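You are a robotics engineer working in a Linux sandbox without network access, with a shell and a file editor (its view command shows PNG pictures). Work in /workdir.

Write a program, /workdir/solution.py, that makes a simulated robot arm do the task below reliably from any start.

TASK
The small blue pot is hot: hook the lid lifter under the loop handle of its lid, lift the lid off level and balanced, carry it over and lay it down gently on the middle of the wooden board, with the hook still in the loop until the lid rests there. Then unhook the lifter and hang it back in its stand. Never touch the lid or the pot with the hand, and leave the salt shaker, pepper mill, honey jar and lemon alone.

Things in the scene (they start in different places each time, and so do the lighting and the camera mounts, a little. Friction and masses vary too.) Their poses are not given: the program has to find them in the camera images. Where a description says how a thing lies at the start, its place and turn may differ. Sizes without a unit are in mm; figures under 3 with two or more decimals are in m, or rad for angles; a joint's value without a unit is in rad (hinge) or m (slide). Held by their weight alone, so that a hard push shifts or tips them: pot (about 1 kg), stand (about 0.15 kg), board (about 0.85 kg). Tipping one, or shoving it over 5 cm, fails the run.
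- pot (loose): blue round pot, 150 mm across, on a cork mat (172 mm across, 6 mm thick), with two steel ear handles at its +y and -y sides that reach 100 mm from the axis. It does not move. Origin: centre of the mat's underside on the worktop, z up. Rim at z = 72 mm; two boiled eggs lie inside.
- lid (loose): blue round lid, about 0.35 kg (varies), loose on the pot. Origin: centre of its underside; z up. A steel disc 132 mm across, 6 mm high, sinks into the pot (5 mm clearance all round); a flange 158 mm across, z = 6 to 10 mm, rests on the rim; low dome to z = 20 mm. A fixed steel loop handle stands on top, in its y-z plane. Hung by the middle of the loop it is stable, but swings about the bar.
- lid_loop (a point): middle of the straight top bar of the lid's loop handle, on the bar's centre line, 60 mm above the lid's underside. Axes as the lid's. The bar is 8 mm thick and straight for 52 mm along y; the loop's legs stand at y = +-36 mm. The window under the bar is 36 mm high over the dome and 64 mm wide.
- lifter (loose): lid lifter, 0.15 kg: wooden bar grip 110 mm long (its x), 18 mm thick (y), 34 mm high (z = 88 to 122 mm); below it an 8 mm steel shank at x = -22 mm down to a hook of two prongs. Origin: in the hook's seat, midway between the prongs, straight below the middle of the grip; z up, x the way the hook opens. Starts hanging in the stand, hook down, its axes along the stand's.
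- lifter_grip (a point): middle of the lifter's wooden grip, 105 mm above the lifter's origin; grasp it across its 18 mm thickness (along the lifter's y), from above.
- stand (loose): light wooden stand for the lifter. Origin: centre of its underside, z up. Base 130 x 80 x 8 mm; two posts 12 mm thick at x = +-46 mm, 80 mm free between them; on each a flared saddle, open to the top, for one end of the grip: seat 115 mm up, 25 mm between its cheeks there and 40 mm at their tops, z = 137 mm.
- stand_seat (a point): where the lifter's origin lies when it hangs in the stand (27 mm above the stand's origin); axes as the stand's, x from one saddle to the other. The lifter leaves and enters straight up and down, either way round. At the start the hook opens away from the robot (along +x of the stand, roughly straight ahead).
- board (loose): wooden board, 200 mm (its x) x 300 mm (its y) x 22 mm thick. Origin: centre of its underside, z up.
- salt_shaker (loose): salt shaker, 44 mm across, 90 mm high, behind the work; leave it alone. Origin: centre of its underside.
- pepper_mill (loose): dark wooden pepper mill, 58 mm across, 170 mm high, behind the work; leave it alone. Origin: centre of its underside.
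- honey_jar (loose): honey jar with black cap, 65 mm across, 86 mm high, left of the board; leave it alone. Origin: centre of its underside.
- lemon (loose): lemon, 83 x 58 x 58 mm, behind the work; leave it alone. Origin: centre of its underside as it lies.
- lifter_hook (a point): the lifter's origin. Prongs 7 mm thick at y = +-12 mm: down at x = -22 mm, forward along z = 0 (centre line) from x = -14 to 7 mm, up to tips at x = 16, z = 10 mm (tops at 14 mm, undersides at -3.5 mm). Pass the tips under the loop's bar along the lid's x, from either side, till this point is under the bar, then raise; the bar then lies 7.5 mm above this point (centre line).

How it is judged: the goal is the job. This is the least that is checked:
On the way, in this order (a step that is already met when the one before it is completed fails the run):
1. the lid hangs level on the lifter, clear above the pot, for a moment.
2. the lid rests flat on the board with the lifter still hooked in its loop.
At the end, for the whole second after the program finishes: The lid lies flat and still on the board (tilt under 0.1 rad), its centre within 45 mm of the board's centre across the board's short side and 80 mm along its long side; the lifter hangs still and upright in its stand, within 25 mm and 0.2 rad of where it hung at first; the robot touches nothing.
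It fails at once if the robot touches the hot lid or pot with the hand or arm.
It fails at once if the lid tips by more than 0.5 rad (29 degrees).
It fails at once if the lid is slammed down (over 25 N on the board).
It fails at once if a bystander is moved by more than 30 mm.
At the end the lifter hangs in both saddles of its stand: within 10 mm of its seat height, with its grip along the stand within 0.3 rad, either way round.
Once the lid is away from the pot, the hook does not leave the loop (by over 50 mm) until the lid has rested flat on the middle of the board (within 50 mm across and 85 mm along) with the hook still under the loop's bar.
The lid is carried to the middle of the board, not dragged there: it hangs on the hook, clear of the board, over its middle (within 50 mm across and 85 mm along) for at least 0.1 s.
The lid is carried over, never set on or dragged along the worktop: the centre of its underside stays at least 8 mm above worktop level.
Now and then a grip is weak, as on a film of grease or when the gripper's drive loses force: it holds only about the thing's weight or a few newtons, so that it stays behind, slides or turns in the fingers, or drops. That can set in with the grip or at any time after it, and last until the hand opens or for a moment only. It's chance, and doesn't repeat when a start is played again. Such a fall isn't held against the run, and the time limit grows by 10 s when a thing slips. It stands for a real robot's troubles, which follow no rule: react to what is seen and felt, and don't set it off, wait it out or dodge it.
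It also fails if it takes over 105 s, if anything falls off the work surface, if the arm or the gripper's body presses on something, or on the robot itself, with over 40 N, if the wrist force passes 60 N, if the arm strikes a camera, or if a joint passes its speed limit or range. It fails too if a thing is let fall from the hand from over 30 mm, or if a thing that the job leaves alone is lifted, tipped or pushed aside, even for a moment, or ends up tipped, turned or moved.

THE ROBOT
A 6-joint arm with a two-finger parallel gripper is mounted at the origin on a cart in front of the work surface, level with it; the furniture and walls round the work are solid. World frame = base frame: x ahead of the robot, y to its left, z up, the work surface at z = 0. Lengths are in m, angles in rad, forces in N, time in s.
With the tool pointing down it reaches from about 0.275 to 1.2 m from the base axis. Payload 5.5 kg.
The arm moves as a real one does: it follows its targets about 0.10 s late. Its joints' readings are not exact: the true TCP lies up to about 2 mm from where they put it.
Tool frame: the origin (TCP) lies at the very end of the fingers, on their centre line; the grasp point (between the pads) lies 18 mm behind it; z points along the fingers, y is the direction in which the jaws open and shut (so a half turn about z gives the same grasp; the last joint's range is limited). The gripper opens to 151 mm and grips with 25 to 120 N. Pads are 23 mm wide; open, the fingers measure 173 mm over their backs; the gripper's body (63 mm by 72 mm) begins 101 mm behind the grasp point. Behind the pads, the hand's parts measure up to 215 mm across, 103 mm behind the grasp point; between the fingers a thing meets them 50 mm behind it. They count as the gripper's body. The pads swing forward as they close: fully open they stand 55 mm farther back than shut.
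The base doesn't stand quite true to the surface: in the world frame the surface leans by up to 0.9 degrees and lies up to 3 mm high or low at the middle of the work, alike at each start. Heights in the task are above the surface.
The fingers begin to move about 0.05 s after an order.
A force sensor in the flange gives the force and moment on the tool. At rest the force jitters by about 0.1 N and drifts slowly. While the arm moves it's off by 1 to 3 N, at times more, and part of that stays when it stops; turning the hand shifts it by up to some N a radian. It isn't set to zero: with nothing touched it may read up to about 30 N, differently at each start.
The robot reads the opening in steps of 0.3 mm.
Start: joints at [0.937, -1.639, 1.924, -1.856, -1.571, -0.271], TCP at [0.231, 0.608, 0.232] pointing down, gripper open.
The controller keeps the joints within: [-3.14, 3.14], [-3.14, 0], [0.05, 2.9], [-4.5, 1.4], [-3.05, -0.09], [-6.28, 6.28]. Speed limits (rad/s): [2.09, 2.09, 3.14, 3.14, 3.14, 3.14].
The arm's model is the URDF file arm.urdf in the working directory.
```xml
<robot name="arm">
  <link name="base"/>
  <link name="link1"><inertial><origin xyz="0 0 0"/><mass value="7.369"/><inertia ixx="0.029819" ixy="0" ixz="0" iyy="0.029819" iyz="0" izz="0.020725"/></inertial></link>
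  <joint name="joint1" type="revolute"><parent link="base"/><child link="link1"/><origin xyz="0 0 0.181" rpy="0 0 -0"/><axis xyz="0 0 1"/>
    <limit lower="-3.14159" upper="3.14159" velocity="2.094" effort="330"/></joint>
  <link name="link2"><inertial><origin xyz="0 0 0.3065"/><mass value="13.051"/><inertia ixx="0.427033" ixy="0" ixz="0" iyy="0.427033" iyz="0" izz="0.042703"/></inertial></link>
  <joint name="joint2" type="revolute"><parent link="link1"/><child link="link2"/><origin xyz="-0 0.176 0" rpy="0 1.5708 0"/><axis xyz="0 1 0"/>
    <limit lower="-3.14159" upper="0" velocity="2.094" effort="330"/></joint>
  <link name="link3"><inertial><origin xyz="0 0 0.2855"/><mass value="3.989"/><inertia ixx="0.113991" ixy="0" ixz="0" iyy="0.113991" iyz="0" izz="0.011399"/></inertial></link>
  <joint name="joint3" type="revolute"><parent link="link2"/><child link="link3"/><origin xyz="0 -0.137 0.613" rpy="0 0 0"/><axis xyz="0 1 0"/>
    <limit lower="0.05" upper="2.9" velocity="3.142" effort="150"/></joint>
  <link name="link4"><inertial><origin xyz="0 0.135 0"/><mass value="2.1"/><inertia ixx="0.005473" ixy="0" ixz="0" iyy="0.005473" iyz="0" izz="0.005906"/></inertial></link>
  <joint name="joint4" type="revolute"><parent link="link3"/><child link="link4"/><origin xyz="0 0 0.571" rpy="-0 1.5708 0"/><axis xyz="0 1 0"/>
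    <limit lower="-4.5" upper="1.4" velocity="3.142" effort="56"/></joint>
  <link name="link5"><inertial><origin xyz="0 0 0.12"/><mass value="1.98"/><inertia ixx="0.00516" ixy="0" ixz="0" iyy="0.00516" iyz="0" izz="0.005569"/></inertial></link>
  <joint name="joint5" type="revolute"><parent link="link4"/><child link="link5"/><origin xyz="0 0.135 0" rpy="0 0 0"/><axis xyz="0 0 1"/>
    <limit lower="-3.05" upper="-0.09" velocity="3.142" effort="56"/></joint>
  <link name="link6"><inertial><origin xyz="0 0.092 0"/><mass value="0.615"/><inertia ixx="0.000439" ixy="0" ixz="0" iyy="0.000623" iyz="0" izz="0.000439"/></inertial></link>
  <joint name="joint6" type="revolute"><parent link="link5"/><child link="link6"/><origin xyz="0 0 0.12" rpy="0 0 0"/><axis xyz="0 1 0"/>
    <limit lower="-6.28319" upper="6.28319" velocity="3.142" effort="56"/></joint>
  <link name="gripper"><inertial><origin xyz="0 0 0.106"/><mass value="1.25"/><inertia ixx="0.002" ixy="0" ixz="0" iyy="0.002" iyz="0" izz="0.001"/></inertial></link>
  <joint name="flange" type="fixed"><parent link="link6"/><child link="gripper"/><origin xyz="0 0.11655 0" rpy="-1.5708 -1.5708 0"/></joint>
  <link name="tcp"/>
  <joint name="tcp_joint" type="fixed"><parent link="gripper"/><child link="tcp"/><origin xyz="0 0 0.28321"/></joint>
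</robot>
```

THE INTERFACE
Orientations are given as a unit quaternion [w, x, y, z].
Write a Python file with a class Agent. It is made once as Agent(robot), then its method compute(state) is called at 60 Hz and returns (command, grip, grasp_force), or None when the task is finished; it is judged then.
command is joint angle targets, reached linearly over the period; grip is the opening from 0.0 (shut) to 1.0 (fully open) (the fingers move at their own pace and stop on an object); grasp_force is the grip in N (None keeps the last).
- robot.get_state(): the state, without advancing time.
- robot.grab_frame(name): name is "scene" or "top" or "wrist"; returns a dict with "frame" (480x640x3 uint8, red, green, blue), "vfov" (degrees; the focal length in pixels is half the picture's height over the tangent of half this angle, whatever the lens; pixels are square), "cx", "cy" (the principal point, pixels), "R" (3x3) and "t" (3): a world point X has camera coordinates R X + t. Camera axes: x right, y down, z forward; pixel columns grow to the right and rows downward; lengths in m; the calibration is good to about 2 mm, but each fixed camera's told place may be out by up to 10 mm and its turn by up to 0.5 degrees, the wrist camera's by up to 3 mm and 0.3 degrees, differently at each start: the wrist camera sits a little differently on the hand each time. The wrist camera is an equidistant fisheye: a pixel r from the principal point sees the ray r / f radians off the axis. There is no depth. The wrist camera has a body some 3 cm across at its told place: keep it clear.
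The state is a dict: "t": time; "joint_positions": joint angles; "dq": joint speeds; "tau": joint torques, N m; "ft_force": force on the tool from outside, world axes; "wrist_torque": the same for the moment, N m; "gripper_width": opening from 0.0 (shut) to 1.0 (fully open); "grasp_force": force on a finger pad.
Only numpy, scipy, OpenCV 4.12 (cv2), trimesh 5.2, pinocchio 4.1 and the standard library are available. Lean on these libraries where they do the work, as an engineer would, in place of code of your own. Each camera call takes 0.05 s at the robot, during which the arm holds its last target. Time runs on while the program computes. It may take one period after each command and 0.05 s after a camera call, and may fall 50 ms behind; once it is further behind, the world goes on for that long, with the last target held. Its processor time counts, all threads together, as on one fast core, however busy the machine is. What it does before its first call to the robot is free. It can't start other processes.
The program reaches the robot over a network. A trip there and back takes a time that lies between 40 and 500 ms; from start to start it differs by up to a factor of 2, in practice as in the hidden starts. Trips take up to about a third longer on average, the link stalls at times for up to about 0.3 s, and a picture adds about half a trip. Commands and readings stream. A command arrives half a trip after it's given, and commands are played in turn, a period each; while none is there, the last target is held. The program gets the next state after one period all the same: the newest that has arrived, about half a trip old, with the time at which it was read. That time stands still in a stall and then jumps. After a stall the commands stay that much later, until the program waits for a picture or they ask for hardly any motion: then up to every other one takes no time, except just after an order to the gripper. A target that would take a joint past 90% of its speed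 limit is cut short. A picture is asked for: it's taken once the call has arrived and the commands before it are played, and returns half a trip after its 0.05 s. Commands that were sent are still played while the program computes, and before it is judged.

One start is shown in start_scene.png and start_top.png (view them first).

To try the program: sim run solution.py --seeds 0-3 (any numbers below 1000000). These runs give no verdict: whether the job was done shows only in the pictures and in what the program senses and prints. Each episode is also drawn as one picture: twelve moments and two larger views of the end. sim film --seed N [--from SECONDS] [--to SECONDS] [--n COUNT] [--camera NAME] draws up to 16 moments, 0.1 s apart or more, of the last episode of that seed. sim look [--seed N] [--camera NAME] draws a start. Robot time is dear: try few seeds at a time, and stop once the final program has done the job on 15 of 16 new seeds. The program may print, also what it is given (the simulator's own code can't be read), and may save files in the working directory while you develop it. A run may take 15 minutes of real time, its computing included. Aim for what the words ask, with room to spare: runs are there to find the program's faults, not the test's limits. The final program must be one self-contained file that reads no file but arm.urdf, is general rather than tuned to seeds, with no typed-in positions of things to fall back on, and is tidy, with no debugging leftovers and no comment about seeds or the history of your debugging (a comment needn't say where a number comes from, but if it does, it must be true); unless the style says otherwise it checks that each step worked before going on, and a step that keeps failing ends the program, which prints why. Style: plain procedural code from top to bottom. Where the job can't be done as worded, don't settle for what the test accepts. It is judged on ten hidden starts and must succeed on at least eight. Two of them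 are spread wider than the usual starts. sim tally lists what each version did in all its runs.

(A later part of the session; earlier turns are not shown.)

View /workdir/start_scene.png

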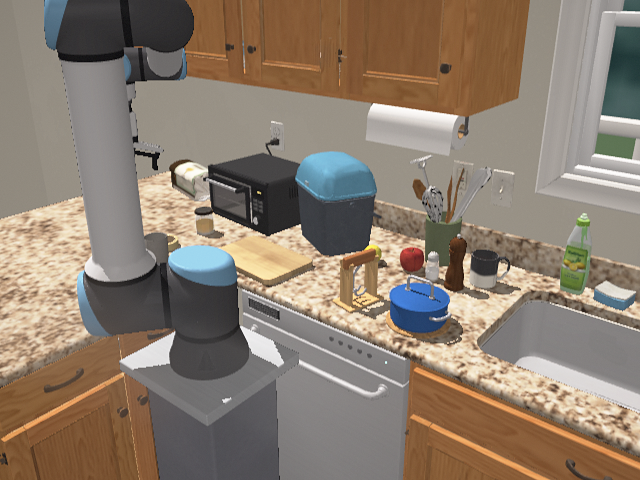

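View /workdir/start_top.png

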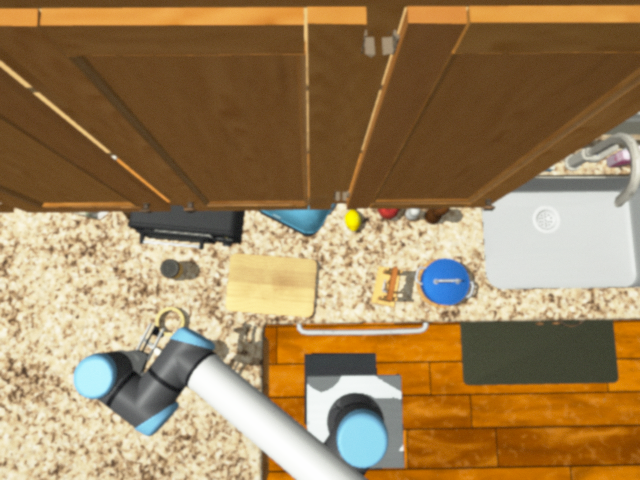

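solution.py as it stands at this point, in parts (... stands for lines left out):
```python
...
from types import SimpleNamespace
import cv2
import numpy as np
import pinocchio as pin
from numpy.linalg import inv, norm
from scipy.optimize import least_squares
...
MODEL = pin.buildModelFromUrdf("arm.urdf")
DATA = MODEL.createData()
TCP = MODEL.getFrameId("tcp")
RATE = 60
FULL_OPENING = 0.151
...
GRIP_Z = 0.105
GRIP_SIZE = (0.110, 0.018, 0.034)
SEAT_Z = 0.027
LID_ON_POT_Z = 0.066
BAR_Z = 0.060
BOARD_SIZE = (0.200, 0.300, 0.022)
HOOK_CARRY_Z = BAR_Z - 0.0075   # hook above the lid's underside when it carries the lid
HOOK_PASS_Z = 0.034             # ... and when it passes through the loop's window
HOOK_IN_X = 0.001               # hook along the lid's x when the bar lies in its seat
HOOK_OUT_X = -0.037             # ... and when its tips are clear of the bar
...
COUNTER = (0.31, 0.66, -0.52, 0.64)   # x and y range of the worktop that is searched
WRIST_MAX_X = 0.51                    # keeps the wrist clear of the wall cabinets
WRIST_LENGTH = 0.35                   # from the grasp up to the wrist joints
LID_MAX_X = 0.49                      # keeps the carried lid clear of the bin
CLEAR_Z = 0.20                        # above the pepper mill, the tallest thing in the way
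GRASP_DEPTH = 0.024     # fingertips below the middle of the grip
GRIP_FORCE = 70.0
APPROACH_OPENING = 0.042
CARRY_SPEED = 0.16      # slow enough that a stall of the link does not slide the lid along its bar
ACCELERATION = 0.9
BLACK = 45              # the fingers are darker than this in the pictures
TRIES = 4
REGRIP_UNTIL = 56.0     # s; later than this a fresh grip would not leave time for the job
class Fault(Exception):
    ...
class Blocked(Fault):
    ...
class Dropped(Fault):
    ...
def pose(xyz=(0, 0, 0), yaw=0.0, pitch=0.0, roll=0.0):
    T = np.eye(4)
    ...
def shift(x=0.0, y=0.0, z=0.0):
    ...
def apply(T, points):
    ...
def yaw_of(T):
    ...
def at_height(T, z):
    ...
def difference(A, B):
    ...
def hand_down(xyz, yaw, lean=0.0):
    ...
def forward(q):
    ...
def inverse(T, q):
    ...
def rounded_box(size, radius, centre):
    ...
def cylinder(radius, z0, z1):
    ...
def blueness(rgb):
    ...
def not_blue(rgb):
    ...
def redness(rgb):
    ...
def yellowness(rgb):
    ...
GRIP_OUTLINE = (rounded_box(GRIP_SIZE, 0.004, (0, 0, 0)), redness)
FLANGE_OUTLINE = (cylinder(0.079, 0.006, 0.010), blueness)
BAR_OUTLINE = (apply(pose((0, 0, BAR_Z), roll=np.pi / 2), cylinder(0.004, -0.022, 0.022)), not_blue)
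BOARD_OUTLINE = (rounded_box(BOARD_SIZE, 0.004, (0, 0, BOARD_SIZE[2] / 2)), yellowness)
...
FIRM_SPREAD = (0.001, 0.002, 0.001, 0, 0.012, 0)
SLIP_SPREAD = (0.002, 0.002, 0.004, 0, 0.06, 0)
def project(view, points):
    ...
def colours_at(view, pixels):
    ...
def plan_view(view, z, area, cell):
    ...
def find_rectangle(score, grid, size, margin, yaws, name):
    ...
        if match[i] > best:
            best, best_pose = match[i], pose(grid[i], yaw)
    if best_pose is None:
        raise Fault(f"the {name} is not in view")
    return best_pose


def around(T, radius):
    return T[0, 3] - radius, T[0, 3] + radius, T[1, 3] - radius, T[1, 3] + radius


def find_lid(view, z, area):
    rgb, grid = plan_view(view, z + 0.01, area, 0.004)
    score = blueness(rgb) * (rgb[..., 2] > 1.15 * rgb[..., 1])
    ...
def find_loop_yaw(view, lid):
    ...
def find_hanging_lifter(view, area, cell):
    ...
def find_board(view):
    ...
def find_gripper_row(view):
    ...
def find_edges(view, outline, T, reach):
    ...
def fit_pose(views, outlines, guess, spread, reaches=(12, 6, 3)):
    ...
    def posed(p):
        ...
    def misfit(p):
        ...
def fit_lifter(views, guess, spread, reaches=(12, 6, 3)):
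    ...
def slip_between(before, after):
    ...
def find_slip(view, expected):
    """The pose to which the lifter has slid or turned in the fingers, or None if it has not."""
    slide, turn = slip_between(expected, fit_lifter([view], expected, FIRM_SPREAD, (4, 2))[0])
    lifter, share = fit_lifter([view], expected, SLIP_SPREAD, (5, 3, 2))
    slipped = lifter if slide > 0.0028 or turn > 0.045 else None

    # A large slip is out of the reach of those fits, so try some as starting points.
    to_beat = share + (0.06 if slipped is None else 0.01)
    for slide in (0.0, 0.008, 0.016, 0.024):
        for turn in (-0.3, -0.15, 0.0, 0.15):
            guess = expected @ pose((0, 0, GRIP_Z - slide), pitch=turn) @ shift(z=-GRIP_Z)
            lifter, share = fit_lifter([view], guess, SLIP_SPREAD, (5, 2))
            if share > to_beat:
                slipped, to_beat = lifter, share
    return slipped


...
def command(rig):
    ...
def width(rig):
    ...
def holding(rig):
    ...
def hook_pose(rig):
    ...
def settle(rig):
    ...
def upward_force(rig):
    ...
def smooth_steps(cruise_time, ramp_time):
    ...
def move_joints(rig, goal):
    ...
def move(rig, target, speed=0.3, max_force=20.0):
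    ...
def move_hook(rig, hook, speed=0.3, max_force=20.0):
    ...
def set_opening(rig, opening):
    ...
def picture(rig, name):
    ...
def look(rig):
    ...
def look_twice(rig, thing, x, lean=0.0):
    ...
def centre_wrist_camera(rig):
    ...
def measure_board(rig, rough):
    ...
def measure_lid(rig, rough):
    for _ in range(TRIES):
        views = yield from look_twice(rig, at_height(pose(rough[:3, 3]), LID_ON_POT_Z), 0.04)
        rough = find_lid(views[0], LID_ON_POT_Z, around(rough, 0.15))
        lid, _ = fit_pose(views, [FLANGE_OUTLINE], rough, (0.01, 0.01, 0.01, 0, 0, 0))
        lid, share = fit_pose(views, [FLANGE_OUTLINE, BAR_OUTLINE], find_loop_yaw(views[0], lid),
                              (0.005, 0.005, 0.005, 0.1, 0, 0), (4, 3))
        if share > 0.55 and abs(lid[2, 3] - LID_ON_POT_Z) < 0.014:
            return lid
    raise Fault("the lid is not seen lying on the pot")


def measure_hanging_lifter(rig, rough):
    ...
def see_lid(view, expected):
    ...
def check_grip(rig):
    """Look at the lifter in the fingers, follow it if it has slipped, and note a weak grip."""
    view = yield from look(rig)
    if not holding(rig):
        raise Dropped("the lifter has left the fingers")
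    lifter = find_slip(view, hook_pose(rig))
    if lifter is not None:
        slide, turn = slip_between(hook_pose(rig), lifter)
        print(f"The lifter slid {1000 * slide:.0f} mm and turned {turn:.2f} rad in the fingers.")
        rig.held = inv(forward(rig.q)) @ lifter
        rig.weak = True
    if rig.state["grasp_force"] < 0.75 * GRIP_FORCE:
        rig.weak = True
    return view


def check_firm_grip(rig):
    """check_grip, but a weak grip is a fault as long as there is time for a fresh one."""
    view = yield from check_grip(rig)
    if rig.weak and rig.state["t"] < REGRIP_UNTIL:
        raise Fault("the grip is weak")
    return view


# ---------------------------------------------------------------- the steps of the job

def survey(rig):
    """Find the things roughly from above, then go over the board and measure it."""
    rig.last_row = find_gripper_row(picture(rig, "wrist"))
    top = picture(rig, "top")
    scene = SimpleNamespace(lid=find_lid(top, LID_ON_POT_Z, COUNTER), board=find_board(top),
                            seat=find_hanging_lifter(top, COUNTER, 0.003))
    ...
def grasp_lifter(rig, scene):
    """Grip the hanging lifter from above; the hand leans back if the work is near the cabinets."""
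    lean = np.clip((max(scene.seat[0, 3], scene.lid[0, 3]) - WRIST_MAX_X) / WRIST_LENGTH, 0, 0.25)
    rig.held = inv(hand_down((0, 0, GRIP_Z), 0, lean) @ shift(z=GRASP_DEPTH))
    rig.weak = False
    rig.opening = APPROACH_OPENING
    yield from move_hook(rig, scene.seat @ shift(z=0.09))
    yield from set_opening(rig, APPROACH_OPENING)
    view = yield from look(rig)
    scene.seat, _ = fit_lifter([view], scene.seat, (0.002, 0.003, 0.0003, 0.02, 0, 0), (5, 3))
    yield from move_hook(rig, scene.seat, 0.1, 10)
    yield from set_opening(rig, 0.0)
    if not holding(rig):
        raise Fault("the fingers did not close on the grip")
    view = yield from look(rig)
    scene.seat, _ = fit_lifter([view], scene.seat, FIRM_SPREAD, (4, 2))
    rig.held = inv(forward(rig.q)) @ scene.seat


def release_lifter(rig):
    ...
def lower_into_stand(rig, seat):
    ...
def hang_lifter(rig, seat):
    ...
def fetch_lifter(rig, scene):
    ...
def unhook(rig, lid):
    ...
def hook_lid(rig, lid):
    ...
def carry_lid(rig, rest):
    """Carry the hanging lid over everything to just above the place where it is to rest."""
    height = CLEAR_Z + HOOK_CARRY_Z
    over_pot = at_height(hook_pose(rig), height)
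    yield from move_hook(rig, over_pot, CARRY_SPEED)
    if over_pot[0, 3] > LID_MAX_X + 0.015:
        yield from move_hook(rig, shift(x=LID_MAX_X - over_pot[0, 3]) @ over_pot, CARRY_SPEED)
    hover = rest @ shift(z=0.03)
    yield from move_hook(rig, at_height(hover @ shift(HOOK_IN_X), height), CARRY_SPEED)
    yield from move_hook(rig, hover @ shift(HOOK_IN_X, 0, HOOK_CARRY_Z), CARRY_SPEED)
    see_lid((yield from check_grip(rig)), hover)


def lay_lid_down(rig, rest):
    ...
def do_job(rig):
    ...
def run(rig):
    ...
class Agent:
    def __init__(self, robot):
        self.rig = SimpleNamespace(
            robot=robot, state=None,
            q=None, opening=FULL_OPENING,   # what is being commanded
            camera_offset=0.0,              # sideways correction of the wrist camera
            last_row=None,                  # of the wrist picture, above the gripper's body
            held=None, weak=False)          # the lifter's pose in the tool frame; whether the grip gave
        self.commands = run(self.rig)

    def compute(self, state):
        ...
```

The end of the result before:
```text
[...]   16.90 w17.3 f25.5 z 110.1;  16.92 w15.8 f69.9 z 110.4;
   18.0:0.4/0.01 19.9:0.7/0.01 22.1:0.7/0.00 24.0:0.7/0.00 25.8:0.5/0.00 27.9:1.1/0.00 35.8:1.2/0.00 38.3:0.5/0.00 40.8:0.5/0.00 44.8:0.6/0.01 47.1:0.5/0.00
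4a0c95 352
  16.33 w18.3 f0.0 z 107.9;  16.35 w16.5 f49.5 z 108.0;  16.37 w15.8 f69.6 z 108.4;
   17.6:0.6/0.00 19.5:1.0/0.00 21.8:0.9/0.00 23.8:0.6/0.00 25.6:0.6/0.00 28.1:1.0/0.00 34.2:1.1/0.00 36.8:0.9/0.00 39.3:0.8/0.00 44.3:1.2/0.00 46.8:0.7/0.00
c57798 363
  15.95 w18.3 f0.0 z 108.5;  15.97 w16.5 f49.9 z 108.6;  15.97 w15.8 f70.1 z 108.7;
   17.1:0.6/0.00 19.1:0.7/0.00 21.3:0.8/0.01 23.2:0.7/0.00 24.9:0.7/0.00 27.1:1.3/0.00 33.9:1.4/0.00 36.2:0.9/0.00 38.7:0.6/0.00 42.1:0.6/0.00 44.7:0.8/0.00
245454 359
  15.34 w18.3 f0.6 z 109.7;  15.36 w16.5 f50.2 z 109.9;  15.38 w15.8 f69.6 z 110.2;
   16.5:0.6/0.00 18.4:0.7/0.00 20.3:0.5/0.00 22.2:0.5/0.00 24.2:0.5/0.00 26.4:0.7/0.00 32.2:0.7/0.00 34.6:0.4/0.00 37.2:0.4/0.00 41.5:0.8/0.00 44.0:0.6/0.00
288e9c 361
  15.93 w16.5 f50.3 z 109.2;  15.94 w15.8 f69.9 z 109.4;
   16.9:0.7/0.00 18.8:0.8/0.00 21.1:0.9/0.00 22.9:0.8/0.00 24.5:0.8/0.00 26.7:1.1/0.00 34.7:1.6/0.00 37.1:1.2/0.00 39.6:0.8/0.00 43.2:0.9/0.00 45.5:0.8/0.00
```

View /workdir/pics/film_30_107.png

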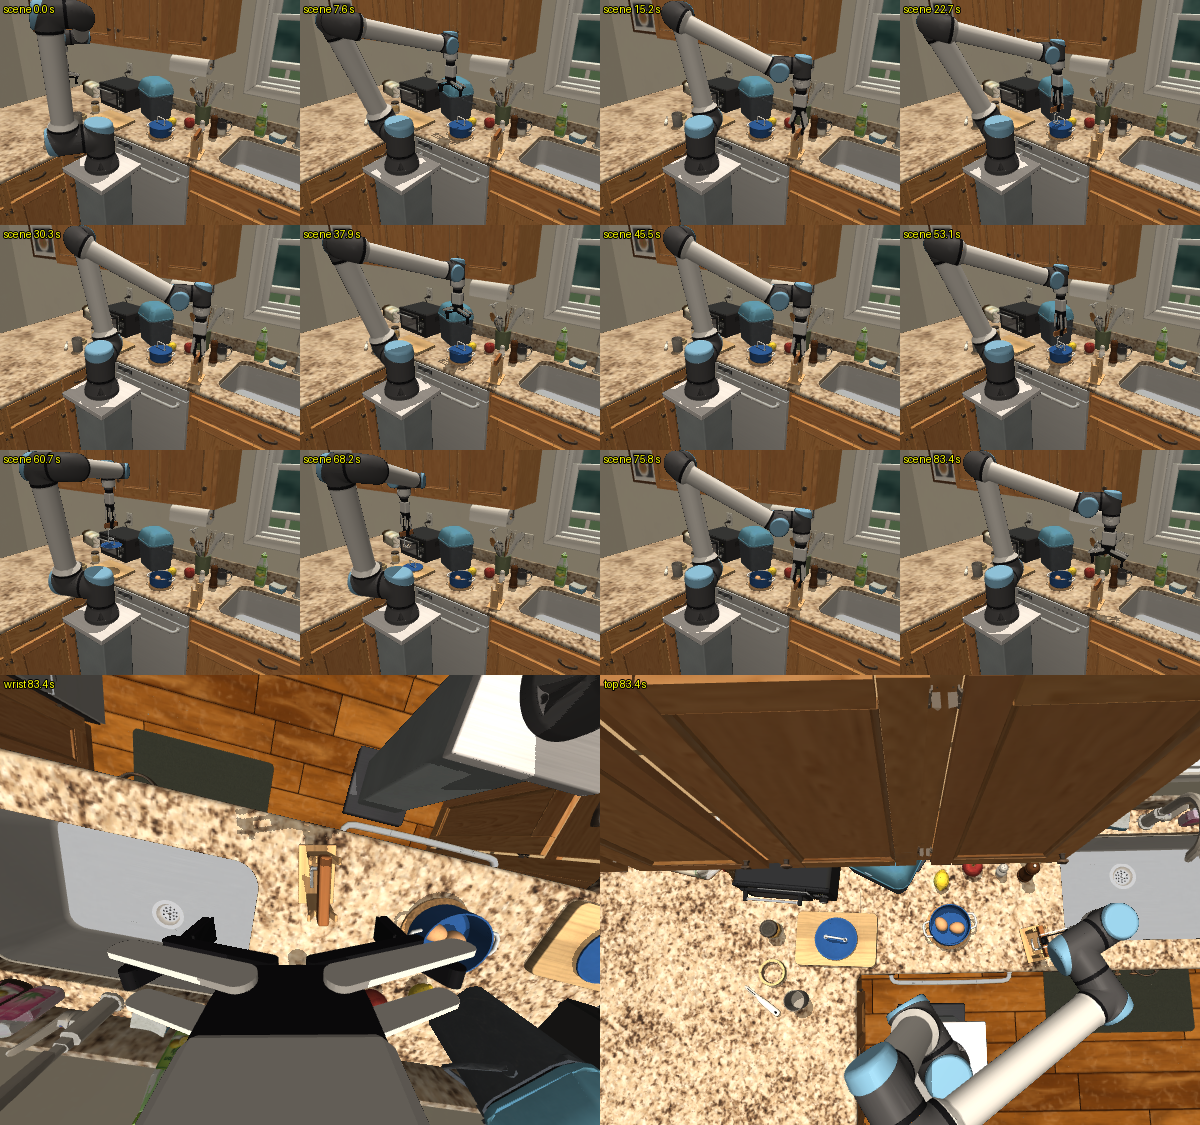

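```bash
cd /workdir; python3 - <<'E'
import re
s=open('part1.py').read()
s=re.sub(r"REGRIP_UNTIL = .*\n","",s)
s=s.replace('''            if share > to_beat:
''','''            moved, turned = slip_between(expected, lifter)
            if share > to_beat and (moved > 0.004 or turned > 0.08):
''')
s=s.replace("around(T, radius):\n","around(T, radius):\n")
open('part1.py','w').write(s)
s=open('part2.py').read()
s=s.replace('''        rig.weak = True
    if rig.state["grasp_force"] < 0.75 * GRIP_FORCE:
        rig.weak = True
    return view''','''        rig.slips.append((slide, turn))
    return view''')
s=s.replace("follow it if it has slipped, and note a weak grip.","and follow it if it has slipped.")
a=s.index('def check_firm_grip');b=s.index('# ---------------------------------------------------------------- the steps')
s=s[:a]+'''def check_firm_grip(rig):
    """check_grip, but sagging pad force or more than one small slip is a fault."""
    view = yield from check_grip(rig)
    if rig.state["grasp_force"] < 0.92 * GRIP_FORCE:
        raise Fault("the grip has lost force")
    if len(rig.slips) > 1 or any(slide > 0.007 or turn > 0.1 for slide, turn in rig.slips):
        raise Fault("the grip does not hold")
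    return view


'''+s[b:]
s=s.replace("    rig.weak = False\n","    rig.slips = []\n")
s=s.replace("            held=None, weak=False)          # the lifter's pose in the tool frame; whether the grip gave","            held=None,                      # the lifter's pose in the tool frame\n            slips=[])                       # slide and turn of each slip since the grasp")
s=s.replace('''    yield from move_hook(rig, over_pot, CARRY_SPEED)
''','''    yield from move_hook(rig, over_pot, CARRY_SPEED)
    yield from check_grip(rig)
''')
s=s.replace("at_height(pose(rough[:3, 3]), LID_ON_POT_Z), 0.04","pose(rough[:3, 3]), 0.04")
open('part2.py','w').write(s)
E
cat part1.py part2.py > solution.py; cat solution.py
```

```text
"""Lift the hot lid off the pot with the lid lifter, lay it on the board, hang the lifter back.

Poses are 4x4 matrices, lengths are in m. Steps that take time are generators which yield
one robot command per control period; do_job() at the bottom is the whole sequence.
"""
from types import SimpleNamespace

import cv2
import numpy as np
import pinocchio as pin
from numpy.linalg import inv, norm
from scipy.optimize import least_squares

cv2.setNumThreads(1)

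MODEL = pin.buildModelFromUrdf("arm.urdf")
DATA = MODEL.createData()
TCP = MODEL.getFrameId("tcp")
RATE = 60
FULL_OPENING = 0.151

# Sizes of the things, each in its own frame.
GRIP_Z = 0.105
GRIP_SIZE = (0.110, 0.018, 0.034)
SEAT_Z = 0.027
LID_ON_POT_Z = 0.066
BAR_Z = 0.060
BOARD_SIZE = (0.200, 0.300, 0.022)
HOOK_CARRY_Z = BAR_Z - 0.0075   # hook above the lid's underside when it carries the lid
HOOK_PASS_Z = 0.034             # ... and when it passes through the loop's window
HOOK_IN_X = 0.001               # hook along the lid's x when the bar lies in its seat
HOOK_OUT_X = -0.037             # ... and when its tips are clear of the bar

# The room.
COUNTER = (0.31, 0.66, -0.52, 0.64)   # x and y range of the worktop that is searched
WRIST_MAX_X = 0.51                    # keeps the wrist clear of the wall cabinets
WRIST_LENGTH = 0.35                   # from the grasp up to the wrist joints
LID_MAX_X = 0.49                      # keeps the carried lid clear of the bin
CLEAR_Z = 0.20                        # above the pepper mill, the tallest thing in the way

GRASP_DEPTH = 0.024     # fingertips below the middle of the grip
GRIP_FORCE = 70.0
APPROACH_OPENING = 0.042
CARRY_SPEED = 0.16      # slow enough that a stall of the link does not slide the lid along its bar
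ACCELERATION = 0.9
BLACK = 45              # the fingers are darker than this in the pictures
TRIES = 4


class Fault(Exception):
    """A step did not work; the message says why."""


class Blocked(Fault):
    """The hand met an unexpected force."""


class Dropped(Fault):
    """The lifter is no longer between the fingers."""


# ---------------------------------------------------------------- geometry

def pose(xyz=(0, 0, 0), yaw=0.0, pitch=0.0, roll=0.0):
    T = np.eye(4)
    T[:3, :3] = pin.rpy.rpyToMatrix(roll, pitch, yaw)
    T[:3, 3] = xyz
    return T


def shift(x=0.0, y=0.0, z=0.0):
    return pose((x, y, z))


def apply(T, points):
    return np.asarray(points, float) @ T[:3, :3].T + T[:3, 3]


def yaw_of(T):
    return np.arctan2(T[1, 0], T[0, 0])


def at_height(T, z):
    return shift(z=z - T[2, 3]) @ T


def difference(A, B):
    """Distance and angle between two poses."""
    return norm(A[:3, 3] - B[:3, 3]), norm(pin.log3(A[:3, :3].T @ B[:3, :3]))


def hand_down(xyz, yaw, lean=0.0):
    """Tool pointing down; at yaw 0 the wrist camera is on the robot's side, and it leans that way."""
    return pose(xyz, yaw) @ pose(pitch=np.pi - lean)


def forward(q):
    pin.framesForwardKinematics(MODEL, DATA, q)
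    return DATA.oMf[TCP].homogeneous.copy()


def inverse(T, q):
    q = np.array(q, float)
    for _ in range(30):
        error = pin.log6(pin.SE3(inv(forward(q)) @ T)).vector
        if norm(error) < 1e-6:
            return q
        q += np.linalg.solve(pin.computeFrameJacobian(MODEL, DATA, q, TCP), error)
    raise Fault("a pose is out of the arm's reach")


def rounded_box(size, radius, centre):
    """Points whose convex hull is a box with rounded edges."""
    lat, lon = np.meshgrid(np.linspace(0, np.pi / 2, 5), np.linspace(0, np.pi / 2, 5))
    octant = np.c_[(np.cos(lat) * np.cos(lon)).ravel(), (np.cos(lat) * np.sin(lon)).ravel(),
                   np.sin(lat).ravel()]
    corner = np.array(size) / 2 - radius + octant * radius
    return np.vstack([corner * (2 * np.array(s) - 1) for s in np.ndindex(2, 2, 2)]) + centre


def cylinder(radius, z0, z1):
    a = np.linspace(0, 2 * np.pi, 72, endpoint=False)
    return np.vstack([np.c_[radius * np.cos(a), radius * np.sin(a), np.full(72, z)] for z in (z0, z1)])


# ---------------------------------------------------------------- vision

def blueness(rgb):
    return np.clip((rgb[..., 2] - rgb[..., 0]) / (rgb.max(-1) + 10) / 0.45, 0, 1)


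def not_blue(rgb):
    return 1 - blueness(rgb)


def redness(rgb):
    """High on the lifter's reddish wood, low on the pale stand and on the worktop."""
    return np.clip(((rgb[..., 0] - rgb[..., 1]) / (rgb[..., 0] + 5) - 0.15) / 0.25, 0, 1.2)


def yellowness(rgb):
    return np.clip(((rgb[..., 1] - rgb[..., 2]) / (rgb[..., 1] + 5) - 0.1) / 0.25, 0, 1)


# An outline is a convex shape and the colour that tells it from its surroundings.
GRIP_OUTLINE = (rounded_box(GRIP_SIZE, 0.004, (0, 0, 0)), redness)
FLANGE_OUTLINE = (cylinder(0.079, 0.006, 0.010), blueness)
BAR_OUTLINE = (apply(pose((0, 0, BAR_Z), roll=np.pi / 2), cylinder(0.004, -0.022, 0.022)), not_blue)
BOARD_OUTLINE = (rounded_box(BOARD_SIZE, 0.004, (0, 0, BOARD_SIZE[2] / 2)), yellowness)

# How far the lifter may be from its expected pose in the fingers: x, y, z, yaw, pitch, roll.
FIRM_SPREAD = (0.001, 0.002, 0.001, 0, 0.012, 0)
SLIP_SPREAD = (0.002, 0.002, 0.004, 0, 0.06, 0)


def project(view, points):
    p = apply(view.to_camera, points)
    if view.fisheye:
        r = np.hypot(p[..., 0], p[..., 1]) + 1e-12
        scale = np.arctan2(r, p[..., 2]) / r
    else:
        scale = 1 / p[..., 2]
    return view.focal * p[..., :2] * scale[..., None] + view.centre


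def colours_at(view, pixels):
    pixels = pixels.astype(np.float32)
    return cv2.remap(view.image, pixels[..., 0], pixels[..., 1], cv2.INTER_LINEAR).astype(np.float32)


def plan_view(view, z, area, cell):
    """The picture laid out on the level plane at height z, and the point of each cell."""
    x, y = np.mgrid[area[0]:area[1]:cell, area[2]:area[3]:cell]
    grid = np.dstack([x, y, np.full_like(x, z)])
    return colours_at(view, project(view, grid)), grid


def find_rectangle(score, grid, size, margin, yaws, name):
    """Pose of the rectangle that scores highest against a margin around it."""
    cell = grid[1, 0, 0] - grid[0, 0, 0]
    n = int(np.hypot(size[0] + 2 * margin, size[1] + 2 * margin) / 2 / cell)
    x, y = np.mgrid[-n:n + 1, -n:n + 1] * cell
    best, best_pose = 0.25, None
    for yaw in yaws:
        outside = np.maximum(abs(np.cos(yaw) * x + np.sin(yaw) * y) - size[0] / 2,
                             abs(np.cos(yaw) * y - np.sin(yaw) * x) - size[1] / 2)
        inner = np.clip(0.5 - outside / cell, 0, 1)
        ring = np.clip(0.5 - (outside - margin) / cell, 0, 1) - inner
        match = cv2.filter2D(score.astype(np.float32), -1, inner / inner.sum() - ring / ring.sum(),
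                             borderType=cv2.BORDER_CONSTANT)
        i = np.unravel_index(match.argmax(), match.shape)
        if match[i] > best:
            best, best_pose = match[i], pose(grid[i], yaw)
    if best_pose is None:
        raise Fault(f"the {name} is not in view")
    return best_pose


def around(T, radius):
    return T[0, 3] - radius, T[0, 3] + radius, T[1, 3] - radius, T[1, 3] + radius


def find_lid(view, z, area):
    rgb, grid = plan_view(view, z + 0.01, area, 0.004)
    score = blueness(rgb) * (rgb[..., 2] > 1.15 * rgb[..., 1])
    return at_height(find_rectangle(score, grid, (0.14, 0.14), 0.02, [0.0], "lid"), z)


def find_loop_yaw(view, lid):
    """The lid turned so that its loop's bar lies on the steel in the picture."""
    yaws = np.arange(-np.pi / 2, np.pi / 2, 0.02)
    bar = np.c_[np.zeros(21), np.linspace(-0.03, 0.03, 21), np.full(21, BAR_Z)]
    points = np.array([apply(pose(lid[:3, 3], yaw), bar) for yaw in yaws])
    steel = not_blue(colours_at(view, project(view, points))).mean(1)
    return pose(lid[:3, 3], yaws[np.convolve(steel, np.ones(9), "same").argmax()])


def find_hanging_lifter(view, area, cell):
    rgb, grid = plan_view(view, SEAT_Z + GRIP_Z + 0.013, area, cell)
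    score = redness(rgb) * yellowness(rgb) * np.clip((rgb[..., 0] - 40) / 30, 0, 1)
    grip = find_rectangle(score, grid, (0.11, 0.02), 0.012, np.arange(-1.0, 1.01, 0.1), "lifter")
    return at_height(grip, SEAT_Z)


def find_board(view):
    rgb, grid = plan_view(view, BOARD_SIZE[2], (COUNTER[0] - 0.04,) + COUNTER[1:], 0.005)
    score = yellowness(rgb)
    score = np.clip(2 * (score - np.median(score)), 0, 1) * (redness(rgb) < 0.45)
    return at_height(find_rectangle(score, grid, BOARD_SIZE[:2], 0.02, np.arange(-0.8, 0.81, 0.08), "board"), 0)


def find_gripper_row(view):
    """The last row of the wrist picture that the gripper's body leaves free between the open fingers."""
    column = int(view.centre[0]) - 20
    brightness = np.minimum(np.median(view.image[340:395, column - 8:column + 8].max(-1), axis=1), 100)
    return 339 + (brightness[:-2] - brightness[2:]).argmax()


def find_edges(view, outline, T, reach):
    """Search the picture across the outline at pose T, up to reach pixels each way.

    Returns the model points at which an edge was found, their normals and the edge pixels.
    """
    cloud, colour = outline
    p = apply(view.to_camera @ T, cloud)
    hull = cloud[cv2.convexHull((1000 * p[:, :2] / p[:, 2:]).astype(np.float32), returnPoints=False)[:, 0]]
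    hull = np.vstack([hull, hull[:1]])
    arc = np.r_[0, np.cumsum(norm(np.diff(project(view, apply(T, hull)), axis=0), axis=1))]
    steps = np.linspace(0, arc[-1], 120, endpoint=False)
    points = np.column_stack([np.interp(steps, arc, hull[:, k]) for k in range(3)])
    pixels = project(view, apply(T, points))
    tangents = np.roll(pixels, -1, 0) - np.roll(pixels, 1, 0)
    normals = tangents[:, ::-1] * (1, -1) / norm(tangents, axis=1, keepdims=True)

    offsets = np.arange(-reach - 3, reach + 3.1, 0.5)
    rgb = colours_at(view, pixels[:, None] + offsets[:, None] * normals[:, None])
    drop = cv2.filter2D(colour(rgb), -1, np.r_[np.ones(6), 0, -np.ones(6)][None] / 6)
    rows, peak = np.arange(len(points)), 6 + drop[:, 6:-6].argmax(1)

    # Locate the edge by how much of the outside colour is mixed in, however the inside is shaded.
    # A constant fourth channel gives black a colour of its own.
    across = np.dstack([rgb[rows[:, None], peak[:, None] + np.arange(-4, 5)], np.full((len(rows), 9), 20)])
    inside, outside = across[:, 0] / norm(across[:, 0], axis=1, keepdims=True), across[:, -1]
    foreign = outside - inside * (inside * outside).sum(1, keepdims=True)
    mixed = np.einsum("ijk,ik->ij", across, foreign) / ((foreign ** 2).sum(1, keepdims=True) + 1e-6)
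    edges = pixels + normals * (offsets[peak] + 0.5 * (4.5 - np.clip(mixed, 0, 1).sum(1)))[:, None]

    on_gripper = (edges[:, 1] > view.last_row) | ((outside.max(1) < BLACK) & (abs(normals[:, 0]) > 0.3))
    good = (drop[rows, peak] > 0.13) & (norm(foreign, axis=1) > 8) & ~on_gripper
    return points[good], normals[good], edges[good]


def fit_pose(views, outlines, guess, spread, reaches=(12, 6, 3)):
    """Refine a pose so that the outlines lie on the edges in all views.

    spread is how far the guess may be out in its own x, y, z, yaw, pitch and roll.
    Returns the pose and the share of the outlines that the pictures confirm.
    """
    def posed(p):
        p = p * spread
        return guess @ pose(p[:3], *p[3:])

    def misfit(p):
        T = posed(p)
        return np.concatenate([((project(view, apply(T, points)) - edges) * normals).sum(1)
                               for view, points, normals, edges in found])

    p = np.zeros(6)
    for reach in reaches:
        found = [(view, *find_edges(view, outline, posed(p), reach)) for view in views for outline in outlines]
        p = least_squares(lambda p: np.r_[misfit(p), p], p, loss="soft_l1", f_scale=reach / 6, max_nfev=12).x
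    return posed(p), np.sum(abs(misfit(p)) < 1.0) / (120 * len(found))


def fit_lifter(views, guess, spread, reaches=(12, 6, 3)):
    """fit_pose for the lifter, by its grip, about whose middle it may be turned."""
    grip, share = fit_pose(views, [GRIP_OUTLINE], guess @ shift(z=GRIP_Z), spread, reaches)
    return grip @ shift(z=-GRIP_Z), share


def slip_between(before, after):
    """How far the middle of the lifter's grip has moved, and how far the lifter has turned."""
    return difference(before @ shift(z=GRIP_Z), after @ shift(z=GRIP_Z))


def find_slip(view, expected):
    """The pose to which the lifter has slid or turned in the fingers, or None if it has not."""
    slide, turn = slip_between(expected, fit_lifter([view], expected, FIRM_SPREAD, (4, 2))[0])
    lifter, share = fit_lifter([view], expected, SLIP_SPREAD, (5, 3, 2))
    slipped = lifter if slide > 0.0028 or turn > 0.045 else None

    # A large slip is out of the reach of those fits, so try some as starting points.
    to_beat = share + (0.06 if slipped is None else 0.01)
    for slide in (0.0, 0.008, 0.016, 0.024):
        for turn in (-0.3, -0.15, 0.0, 0.15):
            guess = expected @ pose((0, 0, GRIP_Z - slide), pitch=turn) @ shift(z=-GRIP_Z)
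            lifter, share = fit_lifter([view], guess, SLIP_SPREAD, (5, 2))
            moved, turned = slip_between(expected, lifter)
            if share > to_beat and (moved > 0.004 or turned > 0.08):
                slipped, to_beat = lifter, share
    return slipped


# ---------------------------------------------------------------- arm, gripper, cameras

def command(rig):
    return rig.q, rig.opening / FULL_OPENING, GRIP_FORCE


def width(rig):
    return rig.state["gripper_width"] * FULL_OPENING


def holding(rig):
    return abs(width(rig) - GRIP_SIZE[1]) < 0.006


def hook_pose(rig):
    return forward(rig.q) @ rig.held


def settle(rig):
    """Wait until the readings show that the arm has come to rest at its target."""
    for _ in range(4 * RATE):
        yield command(rig)
        if abs(rig.state["joint_positions"] - rig.q).max() < 0.003 and abs(rig.state["dq"]).max() < 0.01:
            return
    raise Fault("the arm does not reach its target")


def upward_force(rig):
    """Mean upward force on the tool once the arm is at rest."""
    yield from settle(rig)
    readings = []
    for _ in range(16):
        yield command(rig)
        readings.append(rig.state["ft_force"][2])
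    return np.mean(readings[-6:])


def smooth_steps(cruise_time, ramp_time):
    """Progress from 0 to 1, a value per period, at an even pace with smooth ramps."""
    pace = np.convolve(np.ones(int(cruise_time * RATE) + 1), np.hanning(int(ramp_time * RATE) + 3)[1:-1])
    return np.cumsum(pace) / pace.sum()


def move_joints(rig, goal):
    start = rig.q
    angle = abs(goal - start).max()
    for s in smooth_steps(angle / 1.4, min(0.25 + angle, 0.9)):
        rig.q = start + s * (goal - start)
        yield command(rig)


def move(rig, target, speed=0.3, max_force=20.0):
    """Move the tool in a straight line; go back to the contact if it meets a force."""
    start = forward(rig.q)
    turn = pin.log3(start[:3, :3].T @ target[:3, :3])
    distance = norm(target[:3, 3] - start[:3, 3])
    force_before = np.array(rig.state["ft_force"])
< truncated lines 381-393 >
...orce=20.0):
    """Bring the held lifter to a pose, with the hand leaning no further than the room allows."""
    tool = hook @ inv(rig.held)
    lean = np.arcsin(tool[:3, 2] @ pose(yaw=yaw_of(hook))[:3, 0])
    least_lean = (hook[0, 3] - WRIST_MAX_X - 0.04) / WRIST_LENGTH
    pivot = hook @ shift(z=GRIP_Z / 2)
    tool = pivot @ pose(pitch=lean - np.clip(lean, least_lean, 0.35)) @ inv(pivot) @ tool
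    yield from move(rig, tool, speed, max_force)


def set_opening(rig, opening):
    """Open or shut the fingers and wait until they get there or stop on something."""
    rig.opening = opening
    first = last = width(rig)
    since = rig.state["t"]
    for _ in range(3 * RATE):
        yield command(rig)
        if abs(width(rig) - last) > 0.0005:
            last, since = width(rig), rig.state["t"]
        if abs(last - opening) < 0.002 or (abs(last - first) > 0.002 and rig.state["t"] > since + 0.15):
            return


def picture(rig, name):
    frame = rig.robot.grab_frame(name)
    to_camera = np.eye(4)
    to_camera[:3, :3], to_camera[:3, 3] = frame["R"], frame["t"]
    if name == "wrist":
        to_camera = shift(x=rig.camera_offset) @ to_camera
    return SimpleNamespace(image=frame["frame"], to_camera=to_camera, fisheye=name == "wrist",
                           focal=240 / np.tan(np.radians(frame["vfov"]) / 2),
                           centre=np.array([frame["cx"], frame["cy"]]), last_row=rig.last_row)


def look(rig):
    yield from settle(rig)
    return picture(rig, "wrist")


def look_twice(rig, thing, x, lean=0.0):
    """Two wrist pictures from above a thing, one from either side of it, with the fingers open."""
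    views = []
    side = 1 if forward(rig.q)[1, 3] > thing[1, 3] else -1
    rig.opening = FULL_OPENING
    for y in (0.042 * side, -0.042 * side):
        target = hand_down(apply(thing, (x, y, 0)), yaw_of(thing), lean)
        target[0, 3], target[2, 3] = np.clip(target[0, 3], 0.36, WRIST_MAX_X), CLEAR_Z + 0.01
        yield from move(rig, target)
        yield from set_opening(rig, FULL_OPENING)
        views.append((yield from look(rig)))
    return views


# ---------------------------------------------------------------- measuring the things

def centre_wrist_camera(rig):
    """Correct the wrist camera's sideways place by the inner edges of the two black pads."""
    for _ in range(TRIES):
        view = yield from look(rig)
        y = width(rig) / 2 + np.arange(-0.007, 0.007, 0.0002)
        rows = np.array([np.c_[np.full_like(y, 0.008), y, np.full_like(y, z)]
                         for z in np.linspace(-0.012, -0.007, 6)])
        edges = []
        for side in (1, -1):
            rgb = colours_at(view, project(view, apply(forward(rig.q), rows * (1, side, 1))))
            brightness = np.minimum(rgb.max(-1), 110).mean(0)
            edges.append(y[4 + (brightness[:-8] - brightness[8:]).argmax()])
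        if abs(sum(edges) - width(rig)) < 0.004:
            rig.camera_offset += (edges[0] - edges[1]) / 2
            return
    raise Fault("the wrist camera does not see the pads")


def measure_board(rig, rough):
    yield from set_opening(rig, FULL_OPENING)
    for _ in range(TRIES):
        view = yield from look(rig)
        board, share = fit_pose([view], [BOARD_OUTLINE], rough, (0.02, 0.02, 0.004, 0.1, 0, 0), (20, 10, 5, 3))
        if share > 0.3:
            return board
        rough = find_board(view)
    raise Fault("the board's edges are not clear")


def measure_lid(rig, rough):
    for _ in range(TRIES):
        views = yield from look_twice(rig, pose(rough[:3, 3]), 0.04)
        rough = find_lid(views[0], LID_ON_POT_Z, around(rough, 0.15))
        lid, _ = fit_pose(views, [FLANGE_OUTLINE], rough, (0.01, 0.01, 0.01, 0, 0, 0))
        lid, share = fit_pose(views, [FLANGE_OUTLINE, BAR_OUTLINE], find_loop_yaw(views[0], lid),
                              (0.005, 0.005, 0.005, 0.1, 0, 0), (4, 3))
        if share > 0.55 and abs(lid[2, 3] - LID_ON_POT_Z) < 0.014:
            return lid
    raise Fault("the lid is not seen lying on the pot")


def measure_hanging_lifter(rig, rough):
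    for _ in range(TRIES):
        lean = np.clip((rough[0, 3] - WRIST_MAX_X) / 0.25, 0, 0.3)
        views = yield from look_twice(rig, rough, 0.0, lean)
        rough = find_hanging_lifter(views[0], around(rough, 0.11), 0.002)
        lifter, share = max((fit_lifter(views, rough @ shift(x), (0.01, 0.01, 0.01, 0.1, 0, 0))
                             for x in (0.0, -0.01, 0.01, -0.02, 0.02)), key=lambda fit: fit[1])
        if share > 0.4 and abs(lifter[2, 3] - SEAT_Z) < 0.014:
            return lifter
    raise Fault("the lifter is not seen hanging in its stand")


def see_lid(view, expected):
    """The lid's place in a picture taken with the lifter in hand."""
    lid, share = fit_pose([view], [FLANGE_OUTLINE], expected, (0.01, 0.01, 0.01, 0, 0, 0), (20, 8, 3))
    if share < 0.25:
        raise Fault("the lid is not where it should be")
    return lid


def check_grip(rig):
    """Look at the lifter in the fingers, and follow it if it has slipped."""
    view = yield from look(rig)
    if not holding(rig):
        raise Dropped("the lifter has left the fingers")
    lifter = find_slip(view, hook_pose(rig))
    if lifter is not None:
        slide, turn = slip_between(hook_pose(rig), lifter)
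        print(f"The lifter slid {1000 * slide:.0f} mm and turned {turn:.2f} rad in the fingers.")
        rig.held = inv(forward(rig.q)) @ lifter
        rig.slips.append((slide, turn))
    return view


def check_firm_grip(rig):
    """check_grip, but sagging pad force or more than one small slip is a fault."""
    view = yield from check_grip(rig)
    if rig.state["grasp_force"] < 0.92 * GRIP_FORCE:
        raise Fault("the grip has lost force")
    if len(rig.slips) > 1 or any(slide > 0.007 or turn > 0.1 for slide, turn in rig.slips):
        raise Fault("the grip does not hold")
    return view


# ---------------------------------------------------------------- the steps of the job

def survey(rig):
    """Find the things roughly from above, then go over the board and measure it."""
    rig.last_row = find_gripper_row(picture(rig, "wrist"))
    top = picture(rig, "top")
    scene = SimpleNamespace(lid=find_lid(top, LID_ON_POT_Z, COUNTER), board=find_board(top),
                            seat=find_hanging_lifter(top, COUNTER, 0.003))
    yield from move(rig, at_height(forward(rig.q), 0.28))
    rig.opening = APPROACH_OPENING
    x, y = scene.board[0, 3] - 0.05, scene.board[1, 3]
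    q1 = np.arctan2(y, x) - 0.3
    yield from move_joints(rig, inverse(hand_down((x, y, 0.28), 0), np.r_[q1, rig.q[1:5], q1 - np.pi]))
    yield from centre_wrist_camera(rig)
    scene.board = yield from measure_board(rig, scene.board)
    return scene


def grasp_lifter(rig, scene):
    """Grip the hanging lifter from above; the hand leans back if the work is near the cabinets."""
    lean = np.clip((max(scene.seat[0, 3], scene.lid[0, 3]) - WRIST_MAX_X) / WRIST_LENGTH, 0, 0.25)
    rig.held = inv(hand_down((0, 0, GRIP_Z), 0, lean) @ shift(z=GRASP_DEPTH))
    rig.slips = []
    rig.opening = APPROACH_OPENING
    yield from move_hook(rig, scene.seat @ shift(z=0.09))
    yield from set_opening(rig, APPROACH_OPENING)
    view = yield from look(rig)
    scene.seat, _ = fit_lifter([view], scene.seat, (0.002, 0.003, 0.0003, 0.02, 0, 0), (5, 3))
    yield from move_hook(rig, scene.seat, 0.1, 10)
    yield from set_opening(rig, 0.0)
    if not holding(rig):
        raise Fault("the fingers did not close on the grip")
    view = yield from look(rig)
    scene.seat, _ = fit_lifter([view], scene.seat, FIRM_SPREAD, (4, 2))
    rig.held = inv(forward(rig.q)) @ scene.seat


def release_lifter(rig):
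    yield from set_opening(rig, APPROACH_OPENING)
    tool = forward(rig.q)
    yield from move(rig, at_height(tool, max(tool[2, 3], CLEAR_Z)), 0.15)


def lower_into_stand(rig, seat):
    """Lower the lifter until the saddles are felt to carry it."""
    if hook_pose(rig)[2, 3] > seat[2, 3] + 0.04:
        yield from move_hook(rig, seat @ shift(z=0.03), 0.12, 8)
        yield from check_grip(rig)
    try:
        yield from move_hook(rig, seat @ shift(z=0.005), 0.025, 5)
        free = yield from upward_force(rig)
        for z in (0.003, 0.0015, 0.0, -0.0015, -0.003):
            yield from move_hook(rig, seat @ shift(z=z))
            if (yield from upward_force(rig)) > free + 1.0:
                break
    except Blocked:
        if hook_pose(rig)[2, 3] > seat[2, 3] + 0.015:
            raise


def hang_lifter(rig, seat):
    """Hang the lifter in its stand, from wherever it is held, and let go."""
    above = at_height(seat, CLEAR_Z)
    if norm((hook_pose(rig) - seat)[:2, 3]) > 0.04:
        yield from move_hook(rig, at_height(hook_pose(rig), CLEAR_Z), 0.2)
        yield from move_hook(rig, above)
        yield from check_grip(rig)
    for _ in range(TRIES):
        try:
            yield from move_hook(rig, at_height(seat, hook_pose(rig)[2, 3]))
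            yield from lower_into_stand(rig, seat)
            yield from release_lifter(rig)
            return
        except Blocked:
            print("The lifter caught on the stand.")
            yield from move_hook(rig, at_height(hook_pose(rig), CLEAR_Z), 0.1)
            yield from check_grip(rig)
    raise Fault("the lifter does not go into its stand")


def fetch_lifter(rig, scene):
    """Take the lifter straight up out of its stand, with a grip that holds."""
    for _ in range(TRIES):
        scene.seat = yield from measure_hanging_lifter(rig, scene.seat)
        try:
            yield from grasp_lifter(rig, scene)
            for z in (scene.seat[2, 3] + 0.015, CLEAR_Z):
                yield from move_hook(rig, at_height(scene.seat, z), 0.2)
                yield from check_firm_grip(rig)
            return
        except Fault as fault:
            print(f"Taking the lifter again: {fault}.")
            if holding(rig):
                yield from hang_lifter(rig, scene.seat)
            else:
                yield from release_lifter(rig)
    raise Fault("the lifter cannot be taken out of its stand")


def unhook(rig, lid):
    """Lower the hook into the loop's window and draw it out backwards."""
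    for _ in range(TRIES):
        x = (inv(lid) @ hook_pose(rig))[0, 3]
        try:
            yield from move_hook(rig, lid @ shift(x, 0, HOOK_PASS_Z), 0.025, 8)
            yield from move_hook(rig, lid @ shift(HOOK_OUT_X, 0, HOOK_PASS_Z), 0.04, 8)
        except Blocked:
            print("The hook caught on the lid.")
        lid = see_lid((yield from check_grip(rig)), lid)
        if (inv(lid) @ hook_pose(rig))[0, 3] < HOOK_OUT_X + 0.009:
            return lid
    raise Fault("the hook does not come out of the loop")


def hook_lid(rig, lid):
    """Pass the hook under the bar and lift the lid just off the pot; on a fault, back out."""
    before = lid @ shift(HOOK_OUT_X, 0, HOOK_PASS_Z)
    yield from move_hook(rig, at_height(before, CLEAR_Z))
    yield from check_firm_grip(rig)
    yield from move_hook(rig, before, 0.1, 8)
    yield from check_firm_grip(rig)
    try:
        yield from move_hook(rig, lid @ shift(HOOK_IN_X, 0, HOOK_PASS_Z), 0.04, 6)
        seen = see_lid((yield from check_firm_grip(rig)), lid)
        if norm((seen - lid)[:2, 3]) > 0.005:
            raise Fault("the hook is not under the middle of the bar")
        lifted = lid @ shift(z=0.017)
        yield from move_hook(rig, lifted @ shift(HOOK_IN_X, 0, HOOK_CARRY_Z), 0.025, 12)
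        seen = see_lid((yield from check_firm_grip(rig)), lifted)
        if seen[2, 3] < lid[2, 3] + 0.007 or norm((seen - lifted)[:2, 3]) > 0.007:
            raise Fault("the lid does not hang level on the hook")
    except Dropped:
        raise
    except Fault:
        yield from unhook(rig, lid)
        raise


def carry_lid(rig, rest):
    """Carry the hanging lid over everything to just above the place where it is to rest."""
    height = CLEAR_Z + HOOK_CARRY_Z
    over_pot = at_height(hook_pose(rig), height)
    yield from move_hook(rig, over_pot, CARRY_SPEED)
    yield from check_grip(rig)
    if over_pot[0, 3] > LID_MAX_X + 0.015:
        yield from move_hook(rig, shift(x=LID_MAX_X - over_pot[0, 3]) @ over_pot, CARRY_SPEED)
    hover = rest @ shift(z=0.03)
    yield from move_hook(rig, at_height(hover @ shift(HOOK_IN_X), height), CARRY_SPEED)
    yield from move_hook(rig, hover @ shift(HOOK_IN_X, 0, HOOK_CARRY_Z), CARRY_SPEED)
    see_lid((yield from check_grip(rig)), hover)


def lay_lid_down(rig, rest):
    """Lower the lid slowly until it stays behind on the board; returns where it lies."""
    lid = rest
    for _ in range(TRIES):
        yield from move_hook(rig, at_height(rest, lid[2, 3]) @ shift(HOOK_IN_X, 0, HOOK_CARRY_Z - 0.009), 0.025)
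        lid = see_lid((yield from check_grip(rig)), lid)
        if difference(lid, rest)[0] > 0.022:
            break
        if (inv(lid) @ hook_pose(rig))[2, 3] < HOOK_CARRY_Z - 0.001:
            return lid
    raise Fault("the lid does not come to rest on the middle of the board")


def do_job(rig):
    scene = yield from survey(rig)

    for _ in range(TRIES):
        scene.lid = yield from measure_lid(rig, scene.lid)
        yield from fetch_lifter(rig, scene)
        try:
            yield from hook_lid(rig, scene.lid)
            break
        except Dropped:
            raise
        except Fault as fault:
            print(f"Hanging the lifter back to start afresh: {fault}.")
            yield from hang_lifter(rig, scene.seat)
    else:
        raise Fault("the lid cannot be hooked")

    rest = pose(apply(scene.board, (0, 0, BOARD_SIZE[2])), yaw_of(scene.lid))
    yield from carry_lid(rig, rest)
    lid = yield from lay_lid_down(rig, rest)
    yield from unhook(rig, lid)

    yield from hang_lifter(rig, scene.seat)
    lifter = yield from measure_hanging_lifter(rig, scene.seat)
    distance, angle = difference(lifter, scene.seat)
    if distance > 0.012 or angle > 0.15:
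        raise Fault("the lifter does not hang as it did")


def run(rig):
    rig.q = np.array(rig.state["joint_positions"])
    try:
        yield from do_job(rig)
        print("Done: the lid lies on the board and the lifter hangs in its stand.")
    except Fault as fault:
        print(f"Stopped: {fault}.")


class Agent:
    def __init__(self, robot):
        self.rig = SimpleNamespace(
            robot=robot, state=None,
            q=None, opening=FULL_OPENING,   # what is being commanded
            camera_offset=0.0,              # sideways correction of the wrist camera
            last_row=None,                  # of the wrist picture, above the gripper's body
            held=None,                      # the lifter's pose in the tool frame
            slips=[])                       # slide and turn of each slip since the grasp
        self.commands = run(self.rig)

    def compute(self, state):
        self.rig.state = state
        return next(self.commands, None)
```

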